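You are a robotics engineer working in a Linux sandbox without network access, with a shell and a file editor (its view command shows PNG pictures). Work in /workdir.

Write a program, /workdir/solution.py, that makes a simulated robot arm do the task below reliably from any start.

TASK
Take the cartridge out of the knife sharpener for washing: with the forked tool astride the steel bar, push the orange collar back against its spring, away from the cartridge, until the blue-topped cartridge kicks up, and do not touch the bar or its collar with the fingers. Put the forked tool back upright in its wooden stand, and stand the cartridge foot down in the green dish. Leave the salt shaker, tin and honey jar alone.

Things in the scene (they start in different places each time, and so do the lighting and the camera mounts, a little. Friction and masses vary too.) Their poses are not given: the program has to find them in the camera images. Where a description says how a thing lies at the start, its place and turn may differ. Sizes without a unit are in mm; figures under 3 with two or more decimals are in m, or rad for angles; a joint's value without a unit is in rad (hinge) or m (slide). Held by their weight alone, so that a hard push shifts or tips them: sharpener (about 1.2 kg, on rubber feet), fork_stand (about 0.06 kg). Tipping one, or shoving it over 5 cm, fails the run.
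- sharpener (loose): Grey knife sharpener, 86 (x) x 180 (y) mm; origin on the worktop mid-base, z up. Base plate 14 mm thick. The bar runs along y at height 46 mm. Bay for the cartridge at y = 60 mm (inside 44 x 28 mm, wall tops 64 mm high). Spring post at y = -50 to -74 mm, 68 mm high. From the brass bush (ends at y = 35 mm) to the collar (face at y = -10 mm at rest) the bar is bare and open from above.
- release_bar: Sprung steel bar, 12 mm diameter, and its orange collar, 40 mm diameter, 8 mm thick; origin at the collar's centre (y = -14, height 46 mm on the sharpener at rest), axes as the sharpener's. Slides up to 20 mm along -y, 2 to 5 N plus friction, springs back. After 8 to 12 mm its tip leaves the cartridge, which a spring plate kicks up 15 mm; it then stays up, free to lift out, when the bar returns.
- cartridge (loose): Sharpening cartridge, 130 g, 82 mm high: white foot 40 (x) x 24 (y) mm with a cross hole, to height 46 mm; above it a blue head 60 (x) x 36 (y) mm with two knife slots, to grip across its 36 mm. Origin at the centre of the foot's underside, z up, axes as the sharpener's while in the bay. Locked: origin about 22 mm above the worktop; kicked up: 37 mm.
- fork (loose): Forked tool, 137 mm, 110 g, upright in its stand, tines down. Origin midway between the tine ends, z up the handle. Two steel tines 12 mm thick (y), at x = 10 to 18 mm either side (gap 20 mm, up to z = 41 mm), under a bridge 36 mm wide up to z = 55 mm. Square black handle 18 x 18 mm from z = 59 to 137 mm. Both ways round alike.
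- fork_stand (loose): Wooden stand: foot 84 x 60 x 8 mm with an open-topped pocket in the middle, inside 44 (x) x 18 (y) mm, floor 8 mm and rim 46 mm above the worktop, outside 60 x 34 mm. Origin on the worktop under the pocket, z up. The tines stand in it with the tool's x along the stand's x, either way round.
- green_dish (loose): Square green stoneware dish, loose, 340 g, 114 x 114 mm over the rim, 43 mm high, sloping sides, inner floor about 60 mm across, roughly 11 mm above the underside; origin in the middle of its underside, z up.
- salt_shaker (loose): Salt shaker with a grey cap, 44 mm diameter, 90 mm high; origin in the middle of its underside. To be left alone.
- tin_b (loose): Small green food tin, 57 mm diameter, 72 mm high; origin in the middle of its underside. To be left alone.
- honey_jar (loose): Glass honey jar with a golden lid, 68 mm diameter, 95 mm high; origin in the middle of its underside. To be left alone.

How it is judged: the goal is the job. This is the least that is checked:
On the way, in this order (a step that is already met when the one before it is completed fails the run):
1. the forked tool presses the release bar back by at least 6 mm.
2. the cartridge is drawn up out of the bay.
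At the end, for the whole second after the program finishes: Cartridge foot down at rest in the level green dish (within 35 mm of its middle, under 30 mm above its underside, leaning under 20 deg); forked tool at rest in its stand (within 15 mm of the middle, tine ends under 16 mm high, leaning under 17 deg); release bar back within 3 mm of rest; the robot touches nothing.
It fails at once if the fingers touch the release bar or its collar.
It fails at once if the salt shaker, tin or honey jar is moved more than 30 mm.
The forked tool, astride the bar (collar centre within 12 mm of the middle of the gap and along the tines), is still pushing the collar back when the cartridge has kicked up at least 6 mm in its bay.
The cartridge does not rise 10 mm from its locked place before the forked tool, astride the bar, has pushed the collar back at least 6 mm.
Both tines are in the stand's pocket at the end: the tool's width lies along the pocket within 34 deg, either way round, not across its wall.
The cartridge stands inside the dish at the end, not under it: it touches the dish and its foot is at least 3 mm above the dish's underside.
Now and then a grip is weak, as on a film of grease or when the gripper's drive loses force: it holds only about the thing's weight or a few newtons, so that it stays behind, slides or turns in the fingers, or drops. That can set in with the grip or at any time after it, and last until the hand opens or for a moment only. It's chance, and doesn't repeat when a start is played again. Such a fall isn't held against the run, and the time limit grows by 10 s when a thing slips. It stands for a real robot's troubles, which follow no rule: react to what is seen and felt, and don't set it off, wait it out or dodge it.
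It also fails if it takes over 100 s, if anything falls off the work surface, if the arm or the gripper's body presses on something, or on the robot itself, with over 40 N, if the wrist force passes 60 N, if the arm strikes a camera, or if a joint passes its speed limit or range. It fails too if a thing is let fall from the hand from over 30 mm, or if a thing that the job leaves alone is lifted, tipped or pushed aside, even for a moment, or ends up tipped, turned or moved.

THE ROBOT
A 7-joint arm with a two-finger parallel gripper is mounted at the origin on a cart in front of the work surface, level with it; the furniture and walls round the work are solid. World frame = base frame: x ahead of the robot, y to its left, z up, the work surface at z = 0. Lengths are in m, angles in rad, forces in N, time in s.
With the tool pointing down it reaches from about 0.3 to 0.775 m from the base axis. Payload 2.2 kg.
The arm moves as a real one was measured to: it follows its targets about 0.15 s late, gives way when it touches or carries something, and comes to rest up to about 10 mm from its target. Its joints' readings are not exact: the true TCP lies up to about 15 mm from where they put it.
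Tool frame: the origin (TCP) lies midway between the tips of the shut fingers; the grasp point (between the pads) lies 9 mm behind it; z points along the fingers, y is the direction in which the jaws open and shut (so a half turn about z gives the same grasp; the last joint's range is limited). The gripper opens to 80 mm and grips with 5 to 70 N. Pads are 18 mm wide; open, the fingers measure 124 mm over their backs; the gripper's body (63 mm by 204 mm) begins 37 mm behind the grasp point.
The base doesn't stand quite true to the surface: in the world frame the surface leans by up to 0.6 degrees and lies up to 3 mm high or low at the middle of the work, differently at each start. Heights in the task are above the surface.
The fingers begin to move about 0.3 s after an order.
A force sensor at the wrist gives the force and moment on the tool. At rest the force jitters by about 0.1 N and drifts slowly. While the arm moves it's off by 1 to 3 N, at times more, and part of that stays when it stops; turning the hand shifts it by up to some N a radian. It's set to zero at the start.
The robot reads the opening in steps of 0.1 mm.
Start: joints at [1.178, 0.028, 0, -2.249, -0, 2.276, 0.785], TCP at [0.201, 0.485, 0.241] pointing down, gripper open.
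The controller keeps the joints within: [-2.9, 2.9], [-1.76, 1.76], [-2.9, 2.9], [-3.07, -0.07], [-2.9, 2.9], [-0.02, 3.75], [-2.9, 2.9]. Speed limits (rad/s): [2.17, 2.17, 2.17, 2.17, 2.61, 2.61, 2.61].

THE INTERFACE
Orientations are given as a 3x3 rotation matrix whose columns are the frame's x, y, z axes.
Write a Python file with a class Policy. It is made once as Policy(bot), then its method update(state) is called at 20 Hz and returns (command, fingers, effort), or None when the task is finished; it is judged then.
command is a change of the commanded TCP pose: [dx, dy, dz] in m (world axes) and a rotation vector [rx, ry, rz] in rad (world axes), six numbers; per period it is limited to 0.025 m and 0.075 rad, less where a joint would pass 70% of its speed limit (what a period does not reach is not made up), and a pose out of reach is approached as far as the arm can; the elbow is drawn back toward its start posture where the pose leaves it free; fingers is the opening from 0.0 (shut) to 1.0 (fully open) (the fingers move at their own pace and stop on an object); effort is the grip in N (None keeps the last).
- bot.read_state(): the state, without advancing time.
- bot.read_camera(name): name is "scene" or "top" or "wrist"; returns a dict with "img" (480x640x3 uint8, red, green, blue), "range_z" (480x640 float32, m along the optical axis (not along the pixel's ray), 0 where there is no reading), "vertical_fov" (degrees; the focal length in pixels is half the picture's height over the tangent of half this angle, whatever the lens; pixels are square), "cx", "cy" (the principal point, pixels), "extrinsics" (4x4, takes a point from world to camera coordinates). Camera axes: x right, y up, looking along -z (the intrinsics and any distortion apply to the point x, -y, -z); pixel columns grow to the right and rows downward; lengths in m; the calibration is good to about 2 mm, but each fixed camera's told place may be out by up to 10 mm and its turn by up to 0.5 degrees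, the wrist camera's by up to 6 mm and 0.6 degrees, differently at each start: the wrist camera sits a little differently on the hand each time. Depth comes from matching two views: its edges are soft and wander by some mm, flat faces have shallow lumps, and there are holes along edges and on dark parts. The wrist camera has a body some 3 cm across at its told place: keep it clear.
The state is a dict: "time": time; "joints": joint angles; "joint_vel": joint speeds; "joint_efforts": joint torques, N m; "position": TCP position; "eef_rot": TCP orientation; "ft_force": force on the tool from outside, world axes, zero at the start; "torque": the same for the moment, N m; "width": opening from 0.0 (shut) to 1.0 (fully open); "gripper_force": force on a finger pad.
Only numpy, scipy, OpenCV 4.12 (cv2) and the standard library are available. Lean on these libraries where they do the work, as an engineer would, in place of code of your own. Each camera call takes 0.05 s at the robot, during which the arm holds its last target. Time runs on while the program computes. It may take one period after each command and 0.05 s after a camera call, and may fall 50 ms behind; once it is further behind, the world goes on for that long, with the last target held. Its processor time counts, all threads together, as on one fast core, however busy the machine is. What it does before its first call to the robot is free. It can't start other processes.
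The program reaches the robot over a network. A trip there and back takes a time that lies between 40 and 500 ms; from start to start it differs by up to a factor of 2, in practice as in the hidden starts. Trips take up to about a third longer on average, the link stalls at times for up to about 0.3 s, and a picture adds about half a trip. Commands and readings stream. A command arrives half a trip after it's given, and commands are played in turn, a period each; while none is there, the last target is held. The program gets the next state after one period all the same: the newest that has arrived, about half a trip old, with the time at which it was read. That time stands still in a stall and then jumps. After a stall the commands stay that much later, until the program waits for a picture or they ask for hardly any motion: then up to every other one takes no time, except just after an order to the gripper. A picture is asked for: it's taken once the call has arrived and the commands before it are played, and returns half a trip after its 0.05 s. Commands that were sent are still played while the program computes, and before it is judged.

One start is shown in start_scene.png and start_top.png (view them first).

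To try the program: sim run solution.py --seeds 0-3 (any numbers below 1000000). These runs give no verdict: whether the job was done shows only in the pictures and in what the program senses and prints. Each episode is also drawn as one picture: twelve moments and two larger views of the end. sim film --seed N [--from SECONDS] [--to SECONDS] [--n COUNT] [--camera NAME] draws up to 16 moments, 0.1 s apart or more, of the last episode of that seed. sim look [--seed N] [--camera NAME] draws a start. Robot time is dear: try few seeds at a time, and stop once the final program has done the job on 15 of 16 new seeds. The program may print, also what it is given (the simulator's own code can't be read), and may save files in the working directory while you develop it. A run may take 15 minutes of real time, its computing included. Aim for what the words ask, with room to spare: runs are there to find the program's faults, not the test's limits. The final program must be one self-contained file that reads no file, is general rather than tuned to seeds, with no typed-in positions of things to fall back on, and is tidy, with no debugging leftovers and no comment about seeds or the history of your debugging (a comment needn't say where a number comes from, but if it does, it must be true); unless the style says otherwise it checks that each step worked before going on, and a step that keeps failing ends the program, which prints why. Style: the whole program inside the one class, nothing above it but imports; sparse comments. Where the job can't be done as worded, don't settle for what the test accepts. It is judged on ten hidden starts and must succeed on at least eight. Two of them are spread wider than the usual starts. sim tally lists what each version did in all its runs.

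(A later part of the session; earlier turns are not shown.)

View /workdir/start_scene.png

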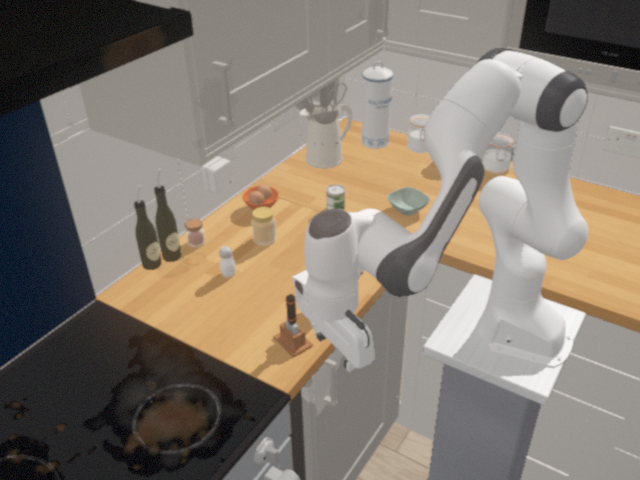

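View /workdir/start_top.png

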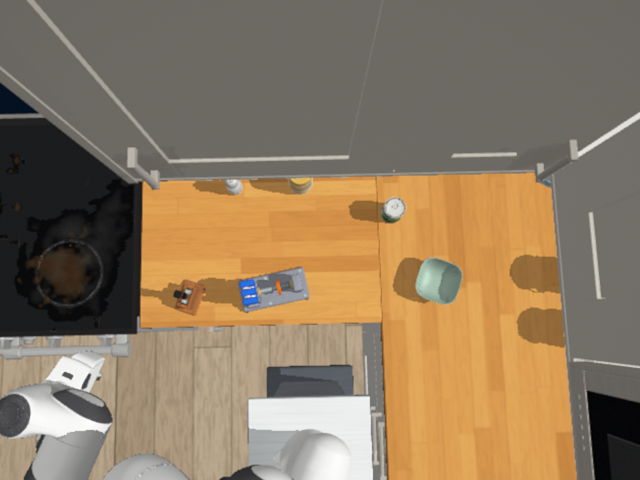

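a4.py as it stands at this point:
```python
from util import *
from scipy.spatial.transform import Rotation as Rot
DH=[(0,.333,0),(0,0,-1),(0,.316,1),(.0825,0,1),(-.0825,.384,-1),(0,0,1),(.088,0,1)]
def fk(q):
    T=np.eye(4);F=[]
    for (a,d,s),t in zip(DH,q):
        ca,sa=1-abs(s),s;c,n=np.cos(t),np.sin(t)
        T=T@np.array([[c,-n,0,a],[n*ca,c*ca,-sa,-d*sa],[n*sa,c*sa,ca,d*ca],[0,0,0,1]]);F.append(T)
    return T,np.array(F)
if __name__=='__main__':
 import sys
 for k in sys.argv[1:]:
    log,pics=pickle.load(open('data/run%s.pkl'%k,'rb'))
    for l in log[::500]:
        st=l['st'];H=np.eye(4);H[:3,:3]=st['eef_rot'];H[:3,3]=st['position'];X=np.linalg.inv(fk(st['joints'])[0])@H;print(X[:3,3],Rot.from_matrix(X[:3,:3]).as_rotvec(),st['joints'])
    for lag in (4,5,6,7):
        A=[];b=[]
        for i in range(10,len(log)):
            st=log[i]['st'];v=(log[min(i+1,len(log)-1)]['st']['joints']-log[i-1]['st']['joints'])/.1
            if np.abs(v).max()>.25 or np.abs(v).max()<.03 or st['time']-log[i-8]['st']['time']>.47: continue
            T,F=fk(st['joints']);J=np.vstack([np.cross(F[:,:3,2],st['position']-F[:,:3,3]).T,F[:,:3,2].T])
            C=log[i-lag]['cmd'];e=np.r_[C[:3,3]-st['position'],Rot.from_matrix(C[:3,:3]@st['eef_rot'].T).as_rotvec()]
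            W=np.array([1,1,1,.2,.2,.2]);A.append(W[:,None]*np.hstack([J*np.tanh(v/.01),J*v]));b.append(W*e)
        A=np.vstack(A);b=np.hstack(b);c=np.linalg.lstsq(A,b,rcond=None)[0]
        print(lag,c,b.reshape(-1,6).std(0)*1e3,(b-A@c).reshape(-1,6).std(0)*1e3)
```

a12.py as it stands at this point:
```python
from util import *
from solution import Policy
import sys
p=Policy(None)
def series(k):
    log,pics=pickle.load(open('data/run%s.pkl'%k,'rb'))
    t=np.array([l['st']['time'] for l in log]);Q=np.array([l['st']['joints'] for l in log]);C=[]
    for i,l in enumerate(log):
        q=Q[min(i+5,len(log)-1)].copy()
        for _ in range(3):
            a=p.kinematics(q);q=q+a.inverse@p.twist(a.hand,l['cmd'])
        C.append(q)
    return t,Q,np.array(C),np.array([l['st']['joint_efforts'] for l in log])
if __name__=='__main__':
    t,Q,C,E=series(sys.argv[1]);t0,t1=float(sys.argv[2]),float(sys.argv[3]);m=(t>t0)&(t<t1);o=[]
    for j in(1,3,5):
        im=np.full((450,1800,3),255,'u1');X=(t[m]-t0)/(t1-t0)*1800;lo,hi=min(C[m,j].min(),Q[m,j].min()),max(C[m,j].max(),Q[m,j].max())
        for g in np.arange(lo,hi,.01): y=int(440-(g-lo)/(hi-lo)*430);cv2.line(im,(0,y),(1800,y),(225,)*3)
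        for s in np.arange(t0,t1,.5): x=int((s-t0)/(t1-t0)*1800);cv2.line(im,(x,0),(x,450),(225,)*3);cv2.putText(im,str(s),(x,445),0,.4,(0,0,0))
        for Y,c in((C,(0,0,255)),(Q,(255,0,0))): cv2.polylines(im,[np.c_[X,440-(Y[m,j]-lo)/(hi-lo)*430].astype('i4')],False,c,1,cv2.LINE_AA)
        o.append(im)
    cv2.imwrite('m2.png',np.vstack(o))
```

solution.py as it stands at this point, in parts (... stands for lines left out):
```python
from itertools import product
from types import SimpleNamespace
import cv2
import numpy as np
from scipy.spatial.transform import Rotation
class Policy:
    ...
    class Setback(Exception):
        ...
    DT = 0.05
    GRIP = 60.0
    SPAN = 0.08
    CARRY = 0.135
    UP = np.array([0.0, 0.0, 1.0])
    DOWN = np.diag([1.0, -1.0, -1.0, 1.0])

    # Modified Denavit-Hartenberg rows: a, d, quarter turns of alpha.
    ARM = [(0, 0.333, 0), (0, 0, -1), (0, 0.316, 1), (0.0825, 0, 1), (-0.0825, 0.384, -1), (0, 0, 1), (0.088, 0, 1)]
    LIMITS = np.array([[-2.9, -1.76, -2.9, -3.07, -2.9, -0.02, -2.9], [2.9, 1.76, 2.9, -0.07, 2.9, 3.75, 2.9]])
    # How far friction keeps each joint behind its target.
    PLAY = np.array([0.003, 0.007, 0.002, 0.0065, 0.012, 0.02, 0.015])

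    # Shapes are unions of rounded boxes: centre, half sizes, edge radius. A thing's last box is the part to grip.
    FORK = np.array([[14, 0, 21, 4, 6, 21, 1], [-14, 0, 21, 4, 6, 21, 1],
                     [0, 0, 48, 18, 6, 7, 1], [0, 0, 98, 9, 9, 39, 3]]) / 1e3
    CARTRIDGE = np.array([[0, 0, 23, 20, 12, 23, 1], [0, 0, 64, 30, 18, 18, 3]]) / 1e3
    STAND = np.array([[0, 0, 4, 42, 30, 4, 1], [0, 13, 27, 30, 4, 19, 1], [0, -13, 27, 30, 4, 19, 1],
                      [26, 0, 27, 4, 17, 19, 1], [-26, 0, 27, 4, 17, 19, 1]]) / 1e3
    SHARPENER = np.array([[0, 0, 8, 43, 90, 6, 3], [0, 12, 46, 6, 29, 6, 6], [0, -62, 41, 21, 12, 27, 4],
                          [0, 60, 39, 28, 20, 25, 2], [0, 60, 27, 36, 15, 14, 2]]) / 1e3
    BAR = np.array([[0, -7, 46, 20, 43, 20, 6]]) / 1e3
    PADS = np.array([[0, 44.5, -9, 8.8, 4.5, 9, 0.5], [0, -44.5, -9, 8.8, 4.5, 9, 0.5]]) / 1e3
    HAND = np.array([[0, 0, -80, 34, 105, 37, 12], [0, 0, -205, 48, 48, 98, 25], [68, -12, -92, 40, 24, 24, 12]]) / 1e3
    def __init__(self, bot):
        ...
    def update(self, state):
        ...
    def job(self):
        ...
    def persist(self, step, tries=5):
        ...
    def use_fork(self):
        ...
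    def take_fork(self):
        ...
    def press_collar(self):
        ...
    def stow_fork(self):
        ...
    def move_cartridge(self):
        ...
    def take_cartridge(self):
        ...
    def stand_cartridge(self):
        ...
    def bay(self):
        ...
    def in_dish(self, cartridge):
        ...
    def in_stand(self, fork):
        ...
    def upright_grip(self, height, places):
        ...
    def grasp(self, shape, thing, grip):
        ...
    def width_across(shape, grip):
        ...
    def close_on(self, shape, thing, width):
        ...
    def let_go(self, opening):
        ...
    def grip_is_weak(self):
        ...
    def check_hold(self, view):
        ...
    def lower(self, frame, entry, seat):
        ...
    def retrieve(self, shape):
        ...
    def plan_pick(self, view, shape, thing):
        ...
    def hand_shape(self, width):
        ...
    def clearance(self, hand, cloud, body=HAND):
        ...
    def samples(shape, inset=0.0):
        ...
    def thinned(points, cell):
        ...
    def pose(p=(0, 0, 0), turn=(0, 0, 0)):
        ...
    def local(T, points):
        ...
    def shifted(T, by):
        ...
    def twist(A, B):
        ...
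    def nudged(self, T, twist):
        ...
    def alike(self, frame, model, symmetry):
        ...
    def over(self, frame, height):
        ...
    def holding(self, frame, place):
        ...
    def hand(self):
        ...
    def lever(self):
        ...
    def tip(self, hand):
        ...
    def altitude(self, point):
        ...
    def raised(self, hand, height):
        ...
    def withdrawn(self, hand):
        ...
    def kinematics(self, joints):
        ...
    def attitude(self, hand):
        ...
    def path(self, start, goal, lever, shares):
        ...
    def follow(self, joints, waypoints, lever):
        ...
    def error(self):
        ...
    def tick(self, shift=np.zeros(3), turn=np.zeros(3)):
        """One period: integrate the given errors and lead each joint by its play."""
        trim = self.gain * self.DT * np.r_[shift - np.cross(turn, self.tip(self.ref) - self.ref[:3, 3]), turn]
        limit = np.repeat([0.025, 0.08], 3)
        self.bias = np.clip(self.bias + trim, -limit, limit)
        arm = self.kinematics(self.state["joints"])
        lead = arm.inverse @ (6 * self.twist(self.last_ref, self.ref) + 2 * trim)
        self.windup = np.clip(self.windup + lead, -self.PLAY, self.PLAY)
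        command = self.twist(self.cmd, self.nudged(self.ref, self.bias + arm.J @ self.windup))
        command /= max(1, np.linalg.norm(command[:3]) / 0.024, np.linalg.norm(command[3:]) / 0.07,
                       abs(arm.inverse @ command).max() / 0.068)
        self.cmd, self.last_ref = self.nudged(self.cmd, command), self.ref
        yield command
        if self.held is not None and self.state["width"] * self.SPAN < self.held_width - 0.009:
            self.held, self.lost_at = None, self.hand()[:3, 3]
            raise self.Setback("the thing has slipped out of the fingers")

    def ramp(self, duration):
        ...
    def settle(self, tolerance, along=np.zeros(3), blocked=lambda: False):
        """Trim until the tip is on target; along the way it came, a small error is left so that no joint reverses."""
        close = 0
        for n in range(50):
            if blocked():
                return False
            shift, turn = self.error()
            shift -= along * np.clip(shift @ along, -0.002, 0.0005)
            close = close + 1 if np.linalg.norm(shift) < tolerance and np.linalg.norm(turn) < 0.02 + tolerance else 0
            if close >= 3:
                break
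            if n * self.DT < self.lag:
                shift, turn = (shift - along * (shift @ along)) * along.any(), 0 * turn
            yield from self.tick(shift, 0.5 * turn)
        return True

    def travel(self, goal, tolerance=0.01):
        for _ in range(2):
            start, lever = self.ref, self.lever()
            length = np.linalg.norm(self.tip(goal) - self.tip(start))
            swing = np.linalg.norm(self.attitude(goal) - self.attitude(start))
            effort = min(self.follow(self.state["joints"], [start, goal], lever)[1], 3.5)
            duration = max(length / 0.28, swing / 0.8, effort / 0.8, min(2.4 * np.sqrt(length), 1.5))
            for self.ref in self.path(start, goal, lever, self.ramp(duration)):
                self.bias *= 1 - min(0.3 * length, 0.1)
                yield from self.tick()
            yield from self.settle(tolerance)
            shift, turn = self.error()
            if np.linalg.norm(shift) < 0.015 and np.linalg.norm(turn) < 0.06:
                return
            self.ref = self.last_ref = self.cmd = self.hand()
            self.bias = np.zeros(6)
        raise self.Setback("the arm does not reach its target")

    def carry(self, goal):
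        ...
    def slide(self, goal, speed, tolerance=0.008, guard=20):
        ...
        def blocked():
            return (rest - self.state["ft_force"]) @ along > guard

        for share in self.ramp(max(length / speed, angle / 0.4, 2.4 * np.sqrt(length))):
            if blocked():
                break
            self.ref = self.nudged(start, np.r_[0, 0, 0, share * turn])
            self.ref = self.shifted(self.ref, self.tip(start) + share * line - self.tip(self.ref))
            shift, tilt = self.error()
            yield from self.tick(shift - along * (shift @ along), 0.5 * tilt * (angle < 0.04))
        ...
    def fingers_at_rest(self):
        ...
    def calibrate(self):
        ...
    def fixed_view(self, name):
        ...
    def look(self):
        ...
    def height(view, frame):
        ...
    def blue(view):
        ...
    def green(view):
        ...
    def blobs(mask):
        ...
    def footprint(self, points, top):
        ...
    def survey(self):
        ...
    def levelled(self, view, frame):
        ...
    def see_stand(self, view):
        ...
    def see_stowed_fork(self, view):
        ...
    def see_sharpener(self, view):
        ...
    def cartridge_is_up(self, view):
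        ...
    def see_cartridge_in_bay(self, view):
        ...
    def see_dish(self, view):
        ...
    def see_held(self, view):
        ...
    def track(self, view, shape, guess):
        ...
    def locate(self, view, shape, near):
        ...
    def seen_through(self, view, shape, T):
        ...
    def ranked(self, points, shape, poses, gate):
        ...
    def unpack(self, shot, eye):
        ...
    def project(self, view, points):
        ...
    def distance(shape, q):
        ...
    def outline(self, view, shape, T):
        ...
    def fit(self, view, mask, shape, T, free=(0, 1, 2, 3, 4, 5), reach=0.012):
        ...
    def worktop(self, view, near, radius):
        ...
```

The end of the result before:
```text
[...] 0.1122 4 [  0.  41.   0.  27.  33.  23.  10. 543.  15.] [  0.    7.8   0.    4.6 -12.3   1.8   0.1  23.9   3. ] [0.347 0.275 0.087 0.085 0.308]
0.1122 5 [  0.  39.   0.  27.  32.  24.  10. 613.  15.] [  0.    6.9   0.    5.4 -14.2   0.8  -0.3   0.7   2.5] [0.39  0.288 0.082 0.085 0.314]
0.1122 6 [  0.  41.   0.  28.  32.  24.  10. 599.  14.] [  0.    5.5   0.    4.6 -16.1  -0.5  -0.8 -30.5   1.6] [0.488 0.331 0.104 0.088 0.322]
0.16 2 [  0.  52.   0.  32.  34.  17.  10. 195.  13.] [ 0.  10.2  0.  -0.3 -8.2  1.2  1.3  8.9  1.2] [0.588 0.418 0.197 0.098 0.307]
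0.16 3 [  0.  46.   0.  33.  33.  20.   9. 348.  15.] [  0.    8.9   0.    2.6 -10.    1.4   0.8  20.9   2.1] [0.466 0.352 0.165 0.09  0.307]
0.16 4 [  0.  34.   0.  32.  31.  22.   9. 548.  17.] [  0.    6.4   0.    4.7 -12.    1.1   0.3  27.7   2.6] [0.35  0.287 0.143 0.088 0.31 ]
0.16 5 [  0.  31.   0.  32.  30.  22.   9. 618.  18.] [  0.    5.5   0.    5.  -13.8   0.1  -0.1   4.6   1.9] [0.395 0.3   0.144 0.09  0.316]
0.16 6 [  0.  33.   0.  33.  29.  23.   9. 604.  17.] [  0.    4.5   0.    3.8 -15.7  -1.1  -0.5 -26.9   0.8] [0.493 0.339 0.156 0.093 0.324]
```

```bash
cd /workdir; cat > a14.py <<'E'
from a4 import fk
from a12 import *
rows=[]
for k in range(10):
    t,Q,C,E=series(k);V=np.gradient(Q,axis=0)/.05;A_=np.gradient(V,axis=0)/.05
    for i in range(3,len(t)-3):
        if abs(t[i+2]-t[i-2]-.2)>.02: continue
        T,F=fk(Q[i]);z=F[:,:3,2];o=F[:,:3,3];G=np.zeros((7,28))
        for l in range(7):
            for j in range(l+1):
                G[j,4*l]=np.cross(z[j],o[l]-o[j])[2];G[j,4*l+1:4*l+4]=np.cross(z[j],F[l,:3,:3].T)[:,2]
        rows.append((k,G,V[i],A_[i],E[i]))
K,G,V,A,E=map(np.array,zip(*rows))
for j in range(7):
    m=abs(V[:,j])>.01;S=np.sign(V[m,j])
    X=np.c_[G[m,j],A[m],V[m,j],S[:,None]*(K[m,None]==np.arange(10))]
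    c=np.linalg.lstsq(X,E[m,j],rcond=1e-6)[0];r=E[m,j]-X@c
    print(j+1,'M',c[28:35].round(2),'b %.2f'%c[35],'f',c[36:].round(2),'res %.2f'%r.std())
    g=E[:,j]-G[:,j]@c[:28];st=abs(V[:,j])<.002;print('    stuck range',np.percentile(g[st],[1,99]).round(2),'slow',[round(np.median((g*np.sign(V[:,j]))[(abs(V[:,j])>a)&(abs(V[:,j])<b)]),2) for a,b in((.004,.01),(.01,.03),(.03,.1),(.1,.3))])
E
python3 a14.py
```

```text
1 M [ 1.49 -0.04  0.91 -0.01 -0.16  0.07 -0.03] b 0.34 f [1.09 1.25 1.24 1.22 1.11 1.03 1.13 1.15 1.05 1.09] res 0.44
    stuck range [-3.08  1.75] slow [np.float64(1.05), np.float64(1.07), np.float64(1.1), np.float64(1.11)]
2 M [ 0.07  2.32 -0.23 -1.11 -0.13 -0.22  0.02] b 0.03 f [1.66 1.59 1.62 1.67 1.59 1.63 1.66 1.65 1.62 1.66] res 0.52
    stuck range [-1.83  3.42] slow [np.float64(1.52), np.float64(1.61), np.float64(1.66), np.float64(1.53)]
3 M [ 1.12 -0.04  1.07 -0.04 -0.22  0.04 -0.  ] b 1.37 f [0.89 0.62 0.71 0.73 0.9  0.86 0.85 0.71 0.82 0.82] res 0.37
    stuck range [-3.   1.7] slow [np.float64(0.85), np.float64(0.83), np.float64(0.83), np.float64(1.08)]
4 M [-0.   -1.09 -0.06  1.21  0.08  0.27 -0.02] b 0.38 f [0.8  0.76 0.77 0.72 0.74 0.76 0.77 0.76 0.71 0.77] res 0.39
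    stuck range [-1.53  1.6 ] slow [np.float64(0.7), np.float64(0.78), np.float64(0.93), np.float64(0.92)]
5 M [-0.03 -0.02 -0.03  0.02  0.13  0.    0.  ] b 0.23 f [0.89 0.91 0.91 0.89 0.9  0.9  0.89 0.9  0.91 0.88] res 0.05
    stuck range [-0.93  0.94] slow [np.float64(0.91), np.float64(0.91), np.float64(0.91), np.float64(0.91)]
6 M [ 0.03 -0.27 -0.03  0.27  0.06  0.17 -0.  ] b -0.03 f [0.8  0.81 0.78 0.77 0.81 0.8  0.8  0.79 0.81 0.8 ] res 0.15
    stuck range [-0.88  0.88] slow [np.float64(0.83), np.float64(0.83), np.float64(0.84), np.float64(0.83)]
7 M [-0.03 -0.    0.    0.    0.01  0.    0.05] b 0.02 f [0.36 0.37 0.37 0.36 0.36 0.38 0.36 0.37 0.38 0.36] res 0.03
    stuck range [-0.4   0.39] slow [np.float64(0.37), np.float64(0.37), np.float64(0.37), np.float64(0.35)]
```

```bash
cd /workdir; cat > plant.py <<'E'
import numpy as np, pickle
from solution import Policy
P=Policy(None)
KQ=np.array([40,30,50,25,35,25,10.]);KD=np.array([4,6,5,5,3,2,1.]);KX=np.array([750]*3+[15]*3);KXD=np.array([37]*3+[2]*3)
FR=np.array([1.1,1.62,.85,.8,.9,.82,.37])
M=np.array([[1.5,0,1.05,0,-.05,0,0],[0,2.3,0,-1.1,0,-.25,0],[1.05,0,1.15,0,-.05,0,0],[0,-1.1,0,1.2,0,.27,0],[-.05,0,-.05,0,.13,0,0],[0,-.25,0,.27,0,.17,0],[0,0,0,0,0,0,.05]])
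class Plant:
    def __init__(s,q,delay=3,fs=1,pull=.02,off=.112,ramp=True):
        s.q=q.copy();s.qd=q.copy();s.v=np.zeros(7);s.T=P.kinematics(q).hand;s.buf=[np.zeros(6)]*delay;s.f=FR*fs;s.t=0;s.pull=pull;s.l=np.zeros(7);s.off=off;s.ramp=ramp
    def step(s,c):
        s.buf.append(c);c=s.buf.pop(0);s.T=P.nudged(s.T,c);q0=s.qd.copy()
        for it in range(2):
            a=P.kinematics(s.qd);s.qd=s.qd+a.inverse@P.twist(a.hand,s.T)-(it==0)*s.pull*2*(np.eye(7)-a.inverse@a.J)[2]*s.qd[2]
        a=P.kinematics(s.q);J=a.J.copy();J[:3]-=np.cross(J[3:].T,a.hand[:3,2]*s.off).T
        K=np.diag(KQ)+J.T@(KX[:,None]*J);D=np.diag(KD)+J.T@(KXD[:,None]*J);h=.0125
        A=M/h+D+h*K
        Al=A.tolist();f=s.f
        for n in range(4):
            qd=q0+(s.qd-q0)*((n+1)/4 if s.ramp else 1)
            b=(M@s.v/h+K@(qd-s.q)).tolist();v=s.v.tolist()
            for it in range(8):
                for j in range(7):
                    r=b[j]-sum(x*y for x,y in zip(Al[j],v))+Al[j][j]*v[j]
                    v[j]=(r-f[j] if r>f[j] else r+f[j] if r<-f[j] else 0)/Al[j][j]
            s.v=np.array(v);s.q=s.q+h*s.v
        s.t+=.05
    def state(s):
        H=P.kinematics(s.q).hand
        return dict(time=s.t,joints=s.q,joint_vel=s.v,position=H[:3,3],eef_rot=H[:3,:3],ft_force=np.zeros(3),width=.225,gripper_force=60)
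if __name__=='__main__':
  for k in(0,7,9):
    log,pics=pickle.load(open('data/run%d.pkl'%k,'rb'))
    for delay in(1,2,3):
      for ramp in (True,False):
        pl=Plant(log[0]['st']['joints'],delay,ramp=ramp);prev=pl.T;E=[]
        for i,l in enumerate(log[:-1]):
            gap=round((log[i]['st']['time']-pl.t)/.05)
            for _ in range(max(gap,0)): pl.step(np.zeros(6))
            H=np.eye(4);H[:3,:3]=l['st']['eef_rot'];H[:3,3]=l['st']['position']
            if abs(l['st']['joint_vel']).max()<.15: E.append(P.twist(P.kinematics(pl.q).hand,H))
            pl.step(P.twist(prev,l['cmd']));prev=l['cmd']
        print(k,delay,ramp,np.percentile(abs(np.array(E)),75,axis=0)*[1e3,1e3,1e3,57,57,57])
E
python3 plant.py
```

```text
0 1 True [0.90494472 1.12930787 3.48024263 0.23651474 0.29632208 0.10535778]
0 1 False [0.97185644 1.17544711 3.49772719 0.24528299 0.3048208  0.11909118]
0 2 True [0.73679368 1.03138635 3.45857118 0.22268496 0.28239801 0.07784727]
0 2 False [0.78294038 1.04926471 3.45388752 0.22240676 0.28777342 0.08505349]
0 3 True [0.64012768 0.99874639 3.52653704 0.22185071 0.28016511 0.07151021]
0 3 False [0.62472364 0.99276622 3.44194867 0.2202541  0.28110278 0.06734639]
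7 1 True [1.0350744  1.41270801 3.40379534 0.26574934 0.3802073  0.09567856]
7 1 False [1.11280306 1.50121915 3.56771751 0.2770704  0.3919916  0.10984882]
7 2 True [0.85449366 1.10773109 3.30401724 0.254312   0.37310954 0.06586233]
7 2 False [0.90497757 1.2151604  3.26981204 0.25752334 0.37538486 0.07685542]
7 3 True [0.72251444 0.90357624 3.3120532  0.24855749 0.35661059 0.05563524]
7 3 False [0.73380937 0.99273389 3.30428897 0.25149596 0.36991213 0.05587721]
9 1 True [1.7805696  1.72660489 3.55730099 0.14663994 0.32326257 0.1314261 ]
9 1 False [1.96698307 1.82306412 3.62004475 0.15276724 0.33542666 0.14142184]
9 2 True [1.28308607 1.36973767 3.43085902 0.12931462 0.29528322 0.11464354]
9 2 False [1.45906444 1.51271681 3.48102377 0.13599276 0.30160747 0.11619462]
9 3 True [0.82007037 1.10816084 3.31835253 0.120106   0.26749088 0.1034304 ]
9 3 False [0.9745923  1.18485958 3.35001835 0.12243875 0.27240344 0.10592624]
```

```bash
cd /workdir; python3 - <<'E'
s=open('solution.py').read()
s=s.replace('''    # How far friction keeps each joint behind its target.
    PLAY = np.array([0.003, 0.007, 0.002, 0.0065, 0.012, 0.02, 0.015])
''','''    # Joint friction, and the springs in the joints and at the flange that pull the arm to its target.
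    FRICTION = np.array([1.1, 1.6, 0.85, 0.8, 0.9, 0.82, 0.37])
    JOINT_SPRING = np.diag([40, 30, 50, 25, 35, 25, 10])
    FLANGE_SPRING = np.diag([750, 750, 750, 15, 15, 15])
    SHARE, KREF, KINT, GAIN, ROT, KNULL, DECAY, LEAK = 0.9, 1000, 300, 0.55, 0.5, 0, 0.3, 0.0
''')
a=s[s.index('        lead = arm.inverse'):s.index('        command /= max')]
s=s.replace(a,'''        drift = (np.eye(7) - arm.inverse @ arm.J) @ self.state["joint_vel"] * self.DT
        push = arm.inverse @ (self.KREF * self.twist(self.last_ref, self.ref) + self.KINT * trim) + self.KNULL * drift
        self.windup = np.clip(self.windup * (1 - self.LEAK) + push, -1, 1)
        flange = arm.J.copy()
        flange[:3] -= np.cross(arm.J[3:].T, 0.112 * arm.hand[:3, 2]).T
        stiffness = self.JOINT_SPRING + flange.T @ self.FLANGE_SPRING @ flange
        lead = arm.J @ np.linalg.solve(stiffness, self.SHARE * self.FRICTION * self.windup)
        command = self.twist(self.cmd, self.nudged(self.ref, self.bias + lead))
''').replace("0.5 * turn","self.ROT * turn").replace("0.5 * tilt","self.ROT * tilt").replace("min(0.3 * length, 0.1)","min(self.DECAY * length, 0.1)")
open('solution.py','w').write(s)
E
cat > tune.py <<'E'
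import os;os.environ['OMP_NUM_THREADS']=os.environ['OPENBLAS_NUM_THREADS']='1'
from plant import *
from multiprocessing import Pool
Q0=np.array([1.178,.028,0,-2.249,0,2.276,.785])
def episode(arg,full=False):
    seed,par=arg;r=np.random.default_rng(seed);delay=r.choice([2,3,3,4,5])
    pl=Plant(Q0,delay,r.uniform(.9,1.1,7));p=Policy(None);p.__dict__.update(par);p.state=pl.state();p.ref=p.last_ref=p.cmd=p.hand();p.lag=max(.28,.15+delay*.04);p.gain=p.GAIN/p.lag
    p.held=p.FORK;p.held_width=.018;p.in_hand=p.DOWN@p.pose([0,0,-.101]);p.overhead=np.zeros((0,3))
    S=p.pose([r.uniform(.37,.57),r.choice([-1,1])*r.uniform(.2,.35),0],[0,0,r.uniform(-.4,.4)]);H=p.pose([r.uniform(.42,.54),r.uniform(-.1,.1),0],[0,0,r.uniform(-.4,.4)]);p.sharpener=H
    pl.T=p.shifted(pl.T,[r.normal(0,.001),r.normal(0,.001),-.003])
    rec={};tm={}
    def run(g,name=None,F=None,lo=0,hi=1,ax=[0,1]):
        t=pl.t
        for c in g:
            pl.step(c);p.state=pl.state()
            if name:
                q=p.local(F,p.tip(p.hand()))
                if lo<q[2]<hi: rec[name]=max(rec.get(name,0),np.linalg.norm(q[ax])*1e3)
        if name: tm[name]=pl.t-t
    def pause():
        for _ in range(6): pl.step(np.zeros(6))
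        p.state=pl.state()
    def jit(F): return F@p.pose([*r.normal(0,.0015,2),0],r.normal(0,.006,3))
    run(p.travel(p.holding(S,[r.normal(0,.005),r.normal(0,.005),.135])));pause();t0=pl.t
    run(p.slide(p.holding(S,[0,0,.065]),.07,.003));pause();S=jit(S)
    run(p.lower(S,.052,.008),'in',S,.025,.05);pause()
    run(p.slide(p.holding(S,[0,0,.06]),.04),'out',S,.012,.046);pause()
    run(p.carry(p.holding(H,[0,.012,.125])));pause();H=H@p.pose([*r.normal(0,.005,2),0])
    run(p.slide(p.holding(H,[0,.012,.072]),.07,.003));pause();H=jit(H)
    run(p.lower(H@p.pose([0,.012,0]),.058,.025),'bar',H,.03,.054,[0])
    run(p.slide(p.holding(H,[0,-.019,.025]),.025,.002),'push',H,0,1,[0]);pause()
    run(p.slide(p.holding(H,[0,.008,.025]),.04),'back',H,0,1,[0])
    run(p.slide(p.holding(H,[0,.012,.07]),.07,.02),'up',H,0,.05,[0])
    return [rec.get(k,9) for k in('in','out','bar','push','back','up')]+[pl.t-t0]
def ev(pool,par,n=12):
    R=np.array(pool.map(episode,[(s,par) for s in range(n)]));c=np.sqrt((R[:,:6]**2).mean(0))@[3,1,2,.7,.3,.5]+.3*R[:,6].mean()
    print(par,R.mean(0).round(1),R.max(0).round(1),round(c,2),flush=True);return c
if __name__=='__main__':
    with Pool(4) as pool:
        ev(pool,dict(SHARE=0,GAIN=.65));best=dict(SHARE=.9,KREF=1000,KINT=300,GAIN=.55,ROT=.5,KNULL=0,DECAY=.3,LEAK=0.);b=ev(pool,best)
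        for rep in range(2):
          for k,vs in dict(KINT=[0,100,300,800,2000],GAIN=[.15,.25,.4,.55],SHARE=[.7,.8,.9,1.],KREF=[300,1000,3000],ROT=[.2,.5,1],KNULL=[0,300,1000],DECAY=[0,.3],LEAK=[0,.03,.1]).items():
            for v in vs:
                if v!=best[k]:
                    c=ev(pool,{**best,k:v})
                    if c<b:b=c;best={**best,k:v}
        print(best)
E
time python3 tune.py
```

```text
{'SHARE': 0, 'GAIN': 0.65} [ 1.9 11.8  0.8  1.7  3.3  7.9 19.2] [ 5.7 13.2  1.3  2.4  5.1 11.5 22. ] 33.56
{'SHARE': 0.9, 'KREF': 1000, 'KINT': 300, 'GAIN': 0.55, 'ROT': 0.5, 'KNULL': 0, 'DECAY': 0.3, 'LEAK': 0.0} [ 2.   2.5  0.5  1.4  1.3  2.1 18. ] [ 4.5  6.2  1.   3.   2.5  4.1 19.9] 18.78
{'SHARE': 0.9, 'KREF': 1000, 'KINT': 0, 'GAIN': 0.55, 'ROT': 0.5, 'KNULL': 0, 'DECAY': 0.3, 'LEAK': 0.0} [ 3.   3.5  1.1  1.9  1.1  2.1 19.8] [ 8.   5.8  1.9  3.3  2.5  3.5 22.5] 26.05
{'SHARE': 0.9, 'KREF': 1000, 'KINT': 100, 'GAIN': 0.55, 'ROT': 0.5, 'KNULL': 0, 'DECAY': 0.3, 'LEAK': 0.0} [ 2.4  2.9  0.9  1.6  1.4  2.1 18.9] [ 4.3  5.9  1.5  3.3  3.   3.6 21.4] 21.73
{'SHARE': 0.9, 'KREF': 1000, 'KINT': 800, 'GAIN': 0.55, 'ROT': 0.5, 'KNULL': 0, 'DECAY': 0.3, 'LEAK': 0.0} [ 2.2  2.5  1.2  1.6  1.2  1.9 18.1] [ 4.   5.4  2.4  2.6  2.6  3.6 20.2] 20.6
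{'SHARE': 0.9, 'KREF': 1000, 'KINT': 2000, 'GAIN': 0.55, 'ROT': 0.5, 'KNULL': 0, 'DECAY': 0.3, 'LEAK': 0.0} [ 2.3  2.5  1.5  1.4  1.2  1.7 19.6] [ 4.1  3.6  2.4  2.1  2.8  3.8 21.5] 21.8
{'SHARE': 0.9, 'KREF': 1000, 'KINT': 300, 'GAIN': 0.15, 'ROT': 0.5, 'KNULL': 0, 'DECAY': 0.3, 'LEAK': 0.0} [ 2.   2.4  0.8  1.   1.2  2.5 20.2] [ 3.8  5.6  1.1  2.5  1.9  3.5 21.2] 19.36
{'SHARE': 0.9, 'KREF': 1000, 'KINT': 300, 'GAIN': 0.25, 'ROT': 0.5, 'KNULL': 0, 'DECAY': 0.3, 'LEAK': 0.0} [ 1.9  2.5  0.8  1.1  1.3  2.4 19. ] [ 3.5  6.1  1.1  2.8  2.5  3.4 20.5] 18.83
{'SHARE': 0.9, 'KREF': 1000, 'KINT': 300, 'GAIN': 0.4, 'ROT': 0.5, 'KNULL': 0, 'DECAY': 0.3, 'LEAK': 0.0} [ 2.1  2.5  0.6  1.4  1.4  2.1 18.2] [ 4.4  6.2  1.1  3.   2.5  3.5 20.1] 19.29
{'SHARE': 0.7, 'KREF': 1000, 'KINT': 300, 'GAIN': 0.55, 'ROT': 0.5, 'KNULL': 0, 'DECAY': 0.3, 'LEAK': 0.0} [ 1.6  4.3  0.5  1.7  2.2  2.4 17. ] [ 3.8  5.9  0.9  3.1  3.7  5.4 18.7] 19.56
{'SHARE': 0.8, 'KREF': 1000, 'KINT': 300, 'GAIN': 0.55, 'ROT': 0.5, 'KNULL': 0, 'DECAY': 0.3, 'LEAK': 0.0} [ 1.7  3.5  0.6  1.4  1.8  2.4 17.6] [ 4.1  5.8  1.3  3.2  3.6  4.9 19.5] 19.59
{'SHARE': 1.0, 'KREF': 1000, 'KINT': 300, 'GAIN': 0.55, 'ROT': 0.5, 'KNULL': 0, 'DECAY': 0.3, 'LEAK': 0.0} [ 2.3  2.2  0.8  1.7  1.2  1.7 17.8] [ 4.9  6.7  1.2  3.3  1.9  3.1 19.7] 20.01
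{'SHARE': 0.9, 'KREF': 300, 'KINT': 300, 'GAIN': 0.55, 'ROT': 0.5, 'KNULL': 0, 'DECAY': 0.3, 'LEAK': 0.0} [ 1.8  2.3  0.6  1.6  1.6  1.8 17.8] [ 3.2  3.5  0.9  2.2  2.6  4.2 20. ] 17.27
{'SHARE': 0.9, 'KREF': 1000, 'KINT': 300, 'GAIN': 0.55, 'ROT': 0.5, 'KNULL': 0, 'DECAY': 0.3, 'LEAK': 0.0} [ 2.   2.5  0.5  1.4  1.3  2.1 18. ] [ 4.5  6.2  1.   3.   2.5  4.1 19.9] 18.78
{'SHARE': 0.9, 'KREF': 3000, 'KINT': 300, 'GAIN': 0.55, 'ROT': 0.5, 'KNULL': 0, 'DECAY': 0.3, 'LEAK': 0.0} [ 1.9  2.9  0.7  1.3  1.3  2.5 17.7] [ 5.3  6.7  2.1  3.   2.5  4.  20. ] 19.96
{'SHARE': 0.9, 'KREF': 300, 'KINT': 300, 'GAIN': 0.55, 'ROT': 0.2, 'KNULL': 0, 'DECAY': 0.3, 'LEAK': 0.0} [ 1.7  2.3  0.5  1.5  1.5  1.7 17.6] [ 3.6  4.   0.9  2.2  2.6  4.2 19.3] 16.98
{'SHARE': 0.9, 'KREF': 300, 'KINT': 300, 'GAIN': 0.55, 'ROT': 0.5, 'KNULL': 0, 'DECAY': 0.3, 'LEAK': 0.0} [ 1.8  2.3  0.6  1.6  1.6  1.8 17.8] [ 3.2  3.5  0.9  2.2  2.6  4.2 20. ] 17.27
{'SHARE': 0.9, 'KREF': 300, 'KINT': 300, 'GAIN': 0.55, 'ROT': 1, 'KNULL': 0, 'DECAY': 0.3, 'LEAK': 0.0} [ 2.1  2.   0.7  1.6  1.7  1.7 18.1] [ 3.6  3.8  1.7  2.9  2.4  3.6 19.9] 18.71
{'SHARE': 0.9, 'KREF': 300, 'KINT': 300, 'GAIN': 0.55, 'ROT': 0.2, 'KNULL': 300, 'DECAY': 0.3, 'LEAK': 0.0} [ 1.   2.   0.5  1.6  1.3  1.7 16.7] [ 2.2  2.8  0.7  3.3  1.9  3.9 17.5] 13.99
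{'SHARE': 0.9, 'KREF': 300, 'KINT': 300, 'GAIN': 0.55, 'ROT': 0.2, 'KNULL': 1000, 'DECAY': 0.3, 'LEAK': 0.0} [ 1.   2.1  0.6  1.7  1.   1.7 17. ] [ 2.   2.8  0.7  2.9  1.7  3.2 18.3] 14.05
{'SHARE': 0.9, 'KREF': 300, 'KINT': 300, 'GAIN': 0.55, 'ROT': 0.2, 'KNULL': 300, 'DECAY': 0, 'LEAK': 0.0} [ 1.   2.   0.6  1.5  1.3  1.7 16.6] [ 2.2  2.8  0.8  2.4  1.8  3.9 17.5] 13.89
{'SHARE': 0.9, 'KREF': 300, 'KINT': 300, 'GAIN': 0.55, 'ROT': 0.2, 'KNULL': 300, 'DECAY': 0.3, 'LEAK': 0.0} [ 1.   2.   0.5  1.6  1.3  1.7 16.7] [ 2.2  2.8  0.7  3.3  1.9  3.9 17.5] 13.99
{'SHARE': 0.9, 'KREF': 300, 'KINT': 300, 'GAIN': 0.55, 'ROT': 0.2, 'KNULL': 300, 'DECAY': 0, 'LEAK': 0.03} [ 0.9  2.   0.6  1.5  1.2  1.8 16.6] [ 2.   2.8  0.8  2.5  1.9  3.8 17.5] 13.74
{'SHARE': 0.9, 'KREF': 300, 'KINT': 300, 'GAIN': 0.55, 'ROT': 0.2, 'KNULL': 300, 'DECAY': 0, 'LEAK': 0.1} [ 0.9  2.   0.6  1.4  1.2  2.  16.5] [ 1.2  2.7  0.9  2.3  2.   3.9 17.5] 13.49
{'SHARE': 0.9, 'KREF': 300, 'KINT': 0, 'GAIN': 0.55, 'ROT': 0.2, 'KNULL': 300, 'DECAY': 0, 'LEAK': 0.1} [ 1.8  2.1  1.5  1.7  1.3  2.8 18.2] [ 4.4  3.5  3.5  2.7  2.3  4.6 21.9] 21.05
{'SHARE': 0.9, 'KREF': 300, 'KINT': 100, 'GAIN': 0.55, 'ROT': 0.2, 'KNULL': 300, 'DECAY': 0, 'LEAK': 0.1} [ 1.4  2.   1.1  1.5  1.3  2.4 17.5] [ 3.6  2.6  2.1  2.6  2.2  4.5 20.1] 17.7
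{'SHARE': 0.9, 'KREF': 300, 'KINT': 800, 'GAIN': 0.55, 'ROT': 0.2, 'KNULL': 300, 'DECAY': 0, 'LEAK': 0.1} [ 1.   2.   0.7  1.4  1.4  2.1 16.5] [ 2.   2.7  1.2  2.2  2.3  3.9 17.3] 14.46
{'SHARE': 0.9, 'KREF': 300, 'KINT': 2000, 'GAIN': 0.55, 'ROT': 0.2, 'KNULL': 300, 'DECAY': 0, 'LEAK': 0.1} [ 1.2  2.1  0.8  1.4  1.4  1.9 16.6] [ 1.7  2.8  1.8  2.3  2.6  3.8 18.1] 15.2
{'SHARE': 0.9, 'KREF': 300, 'KINT': 300, 'GAIN': 0.15, 'ROT': 0.2, 'KNULL': 300, 'DECAY': 0, 'LEAK': 0.1} [ 0.8  1.9  0.7  1.1  1.7  2.3 16.9] [ 1.1  2.9  1.   1.6  2.3  4.1 18.6] 13.59
{'SHARE': 0.9, 'KREF': 300, 'KINT': 300, 'GAIN': 0.25, 'ROT': 0.2, 'KNULL': 300, 'DECAY': 0, 'LEAK': 0.1} [ 0.8  1.9  0.7  1.3  1.5  2.  16.5] [ 1.5  2.6  0.9  2.1  2.1  3.9 18.4] 13.45
{'SHARE': 0.9, 'KREF': 300, 'KINT': 300, 'GAIN': 0.4, 'ROT': 0.2, 'KNULL': 300, 'DECAY': 0, 'LEAK': 0.1} [ 0.9  1.9  0.6  1.4  1.4  1.8 16.4] [ 1.3  2.6  0.8  2.8  2.2  3.9 17.7] 13.44
{'SHARE': 0.9, 'KREF': 300, 'KINT': 300, 'GAIN': 0.55, 'ROT': 0.2, 'KNULL': 300, 'DECAY': 0, 'LEAK': 0.1} [ 0.9  2.   0.6  1.4  1.2  2.  16.5] [ 1.2  2.7  0.9  2.3  2.   3.9 17.5] 13.49
{'SHARE': 0.7, 'KREF': 300, 'KINT': 300, 'GAIN': 0.4, 'ROT': 0.2, 'KNULL': 300, 'DECAY': 0, 'LEAK': 0.1} [ 0.8  4.2  0.6  1.3  1.9  3.5 16.2] [ 1.1  4.9  0.8  2.5  2.8  5.7 17.1] 16.17
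{'SHARE': 0.8, 'KREF': 300, 'KINT': 300, 'GAIN': 0.4, 'ROT': 0.2, 'KNULL': 300, 'DECAY': 0, 'LEAK': 0.1} [ 0.8  3.1  0.7  1.4  1.7  2.4 16.3] [ 1.3  3.8  0.8  2.7  2.7  4.8 17.3] 14.9
{'SHARE': 1.0, 'KREF': 300, 'KINT': 300, 'GAIN': 0.4, 'ROT': 0.2, 'KNULL': 300, 'DECAY': 0, 'LEAK': 0.1} [ 1.   1.   0.7  1.5  1.2  1.7 16.3] [ 1.6  1.5  1.   2.5  1.7  3.5 17.3] 12.91
{'SHARE': 1.0, 'KREF': 1000, 'KINT': 300, 'GAIN': 0.4, 'ROT': 0.2, 'KNULL': 300, 'DECAY': 0, 'LEAK': 0.1} [ 1.6  1.7  0.7  1.3  1.2  2.  17. ] [ 2.8  2.5  1.7  2.6  2.2  3.  18.5] 16.27
{'SHARE': 1.0, 'KREF': 3000, 'KINT': 300, 'GAIN': 0.4, 'ROT': 0.2, 'KNULL': 300, 'DECAY': 0, 'LEAK': 0.1} [ 2.   2.6  0.7  1.   1.1  2.3 17.5] [ 3.5  4.   1.   2.2  2.1  3.1 18.7] 18.44
{'SHARE': 1.0, 'KREF': 300, 'KINT': 300, 'GAIN': 0.4, 'ROT': 0.5, 'KNULL': 300, 'DECAY': 0, 'LEAK': 0.1} [ 1.   1.   0.7  1.4  1.2  1.7 16.2] [ 1.5  1.5  0.8  2.3  1.8  3.4 17.3] 12.68
{'SHARE': 1.0, 'KREF': 300, 'KINT': 300, 'GAIN': 0.4, 'ROT': 1, 'KNULL': 300, 'DECAY': 0, 'LEAK': 0.1} [ 0.9  1.1  0.6  1.5  1.3  1.7 16.3] [ 1.3  1.5  0.8  2.5  2.   3.3 17.4] 12.5
{'SHARE': 1.0, 'KREF': 300, 'KINT': 300, 'GAIN': 0.4, 'ROT': 1, 'KNULL': 0, 'DECAY': 0, 'LEAK': 0.1} [ 1.5  1.4  0.6  1.4  1.4  1.6 17.3] [ 2.5  2.2  0.8  2.5  2.5  3.2 18.9] 15.02
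{'SHARE': 1.0, 'KREF': 300, 'KINT': 300, 'GAIN': 0.4, 'ROT': 1, 'KNULL': 1000, 'DECAY': 0, 'LEAK': 0.1} [ 1.   1.3  0.7  1.3  0.9  1.6 16.7] [ 1.8  2.1  0.9  2.   1.7  3.4 18. ] 13.21
{'SHARE': 1.0, 'KREF': 300, 'KINT': 300, 'GAIN': 0.4, 'ROT': 1, 'KNULL': 300, 'DECAY': 0.3, 'LEAK': 0.1} [ 0.9  1.1  0.7  1.5  1.3  1.7 16.2] [ 1.3  1.5  0.8  2.5  2.   3.4 17.3] 12.52
{'SHARE': 1.0, 'KREF': 300, 'KINT': 300, 'GAIN': 0.4, 'ROT': 1, 'KNULL': 300, 'DECAY': 0, 'LEAK': 0} [ 0.9  1.2  0.7  1.6  1.2  1.6 16.4] [ 1.3  1.7  1.1  2.4  1.7  4.4 18.3] 13.06
{'SHARE': 1.0, 'KREF': 300, 'KINT': 300, 'GAIN': 0.4, 'ROT': 1, 'KNULL': 300, 'DECAY': 0, 'LEAK': 0.03} [ 0.9  1.2  0.6  1.6  1.3  1.8 16.3] [ 1.2  1.7  0.8  2.3  2.   4.4 18.1] 12.71
{'SHARE': 1.0, 'KREF': 300, 'KINT': 300, 'GAIN': 0.4, 'ROT': 1, 'KNULL': 300, 'DECAY': 0, 'LEAK': 0.1}

real	2m7.778s
user	7m23.970s
sys	0m0.162s
```

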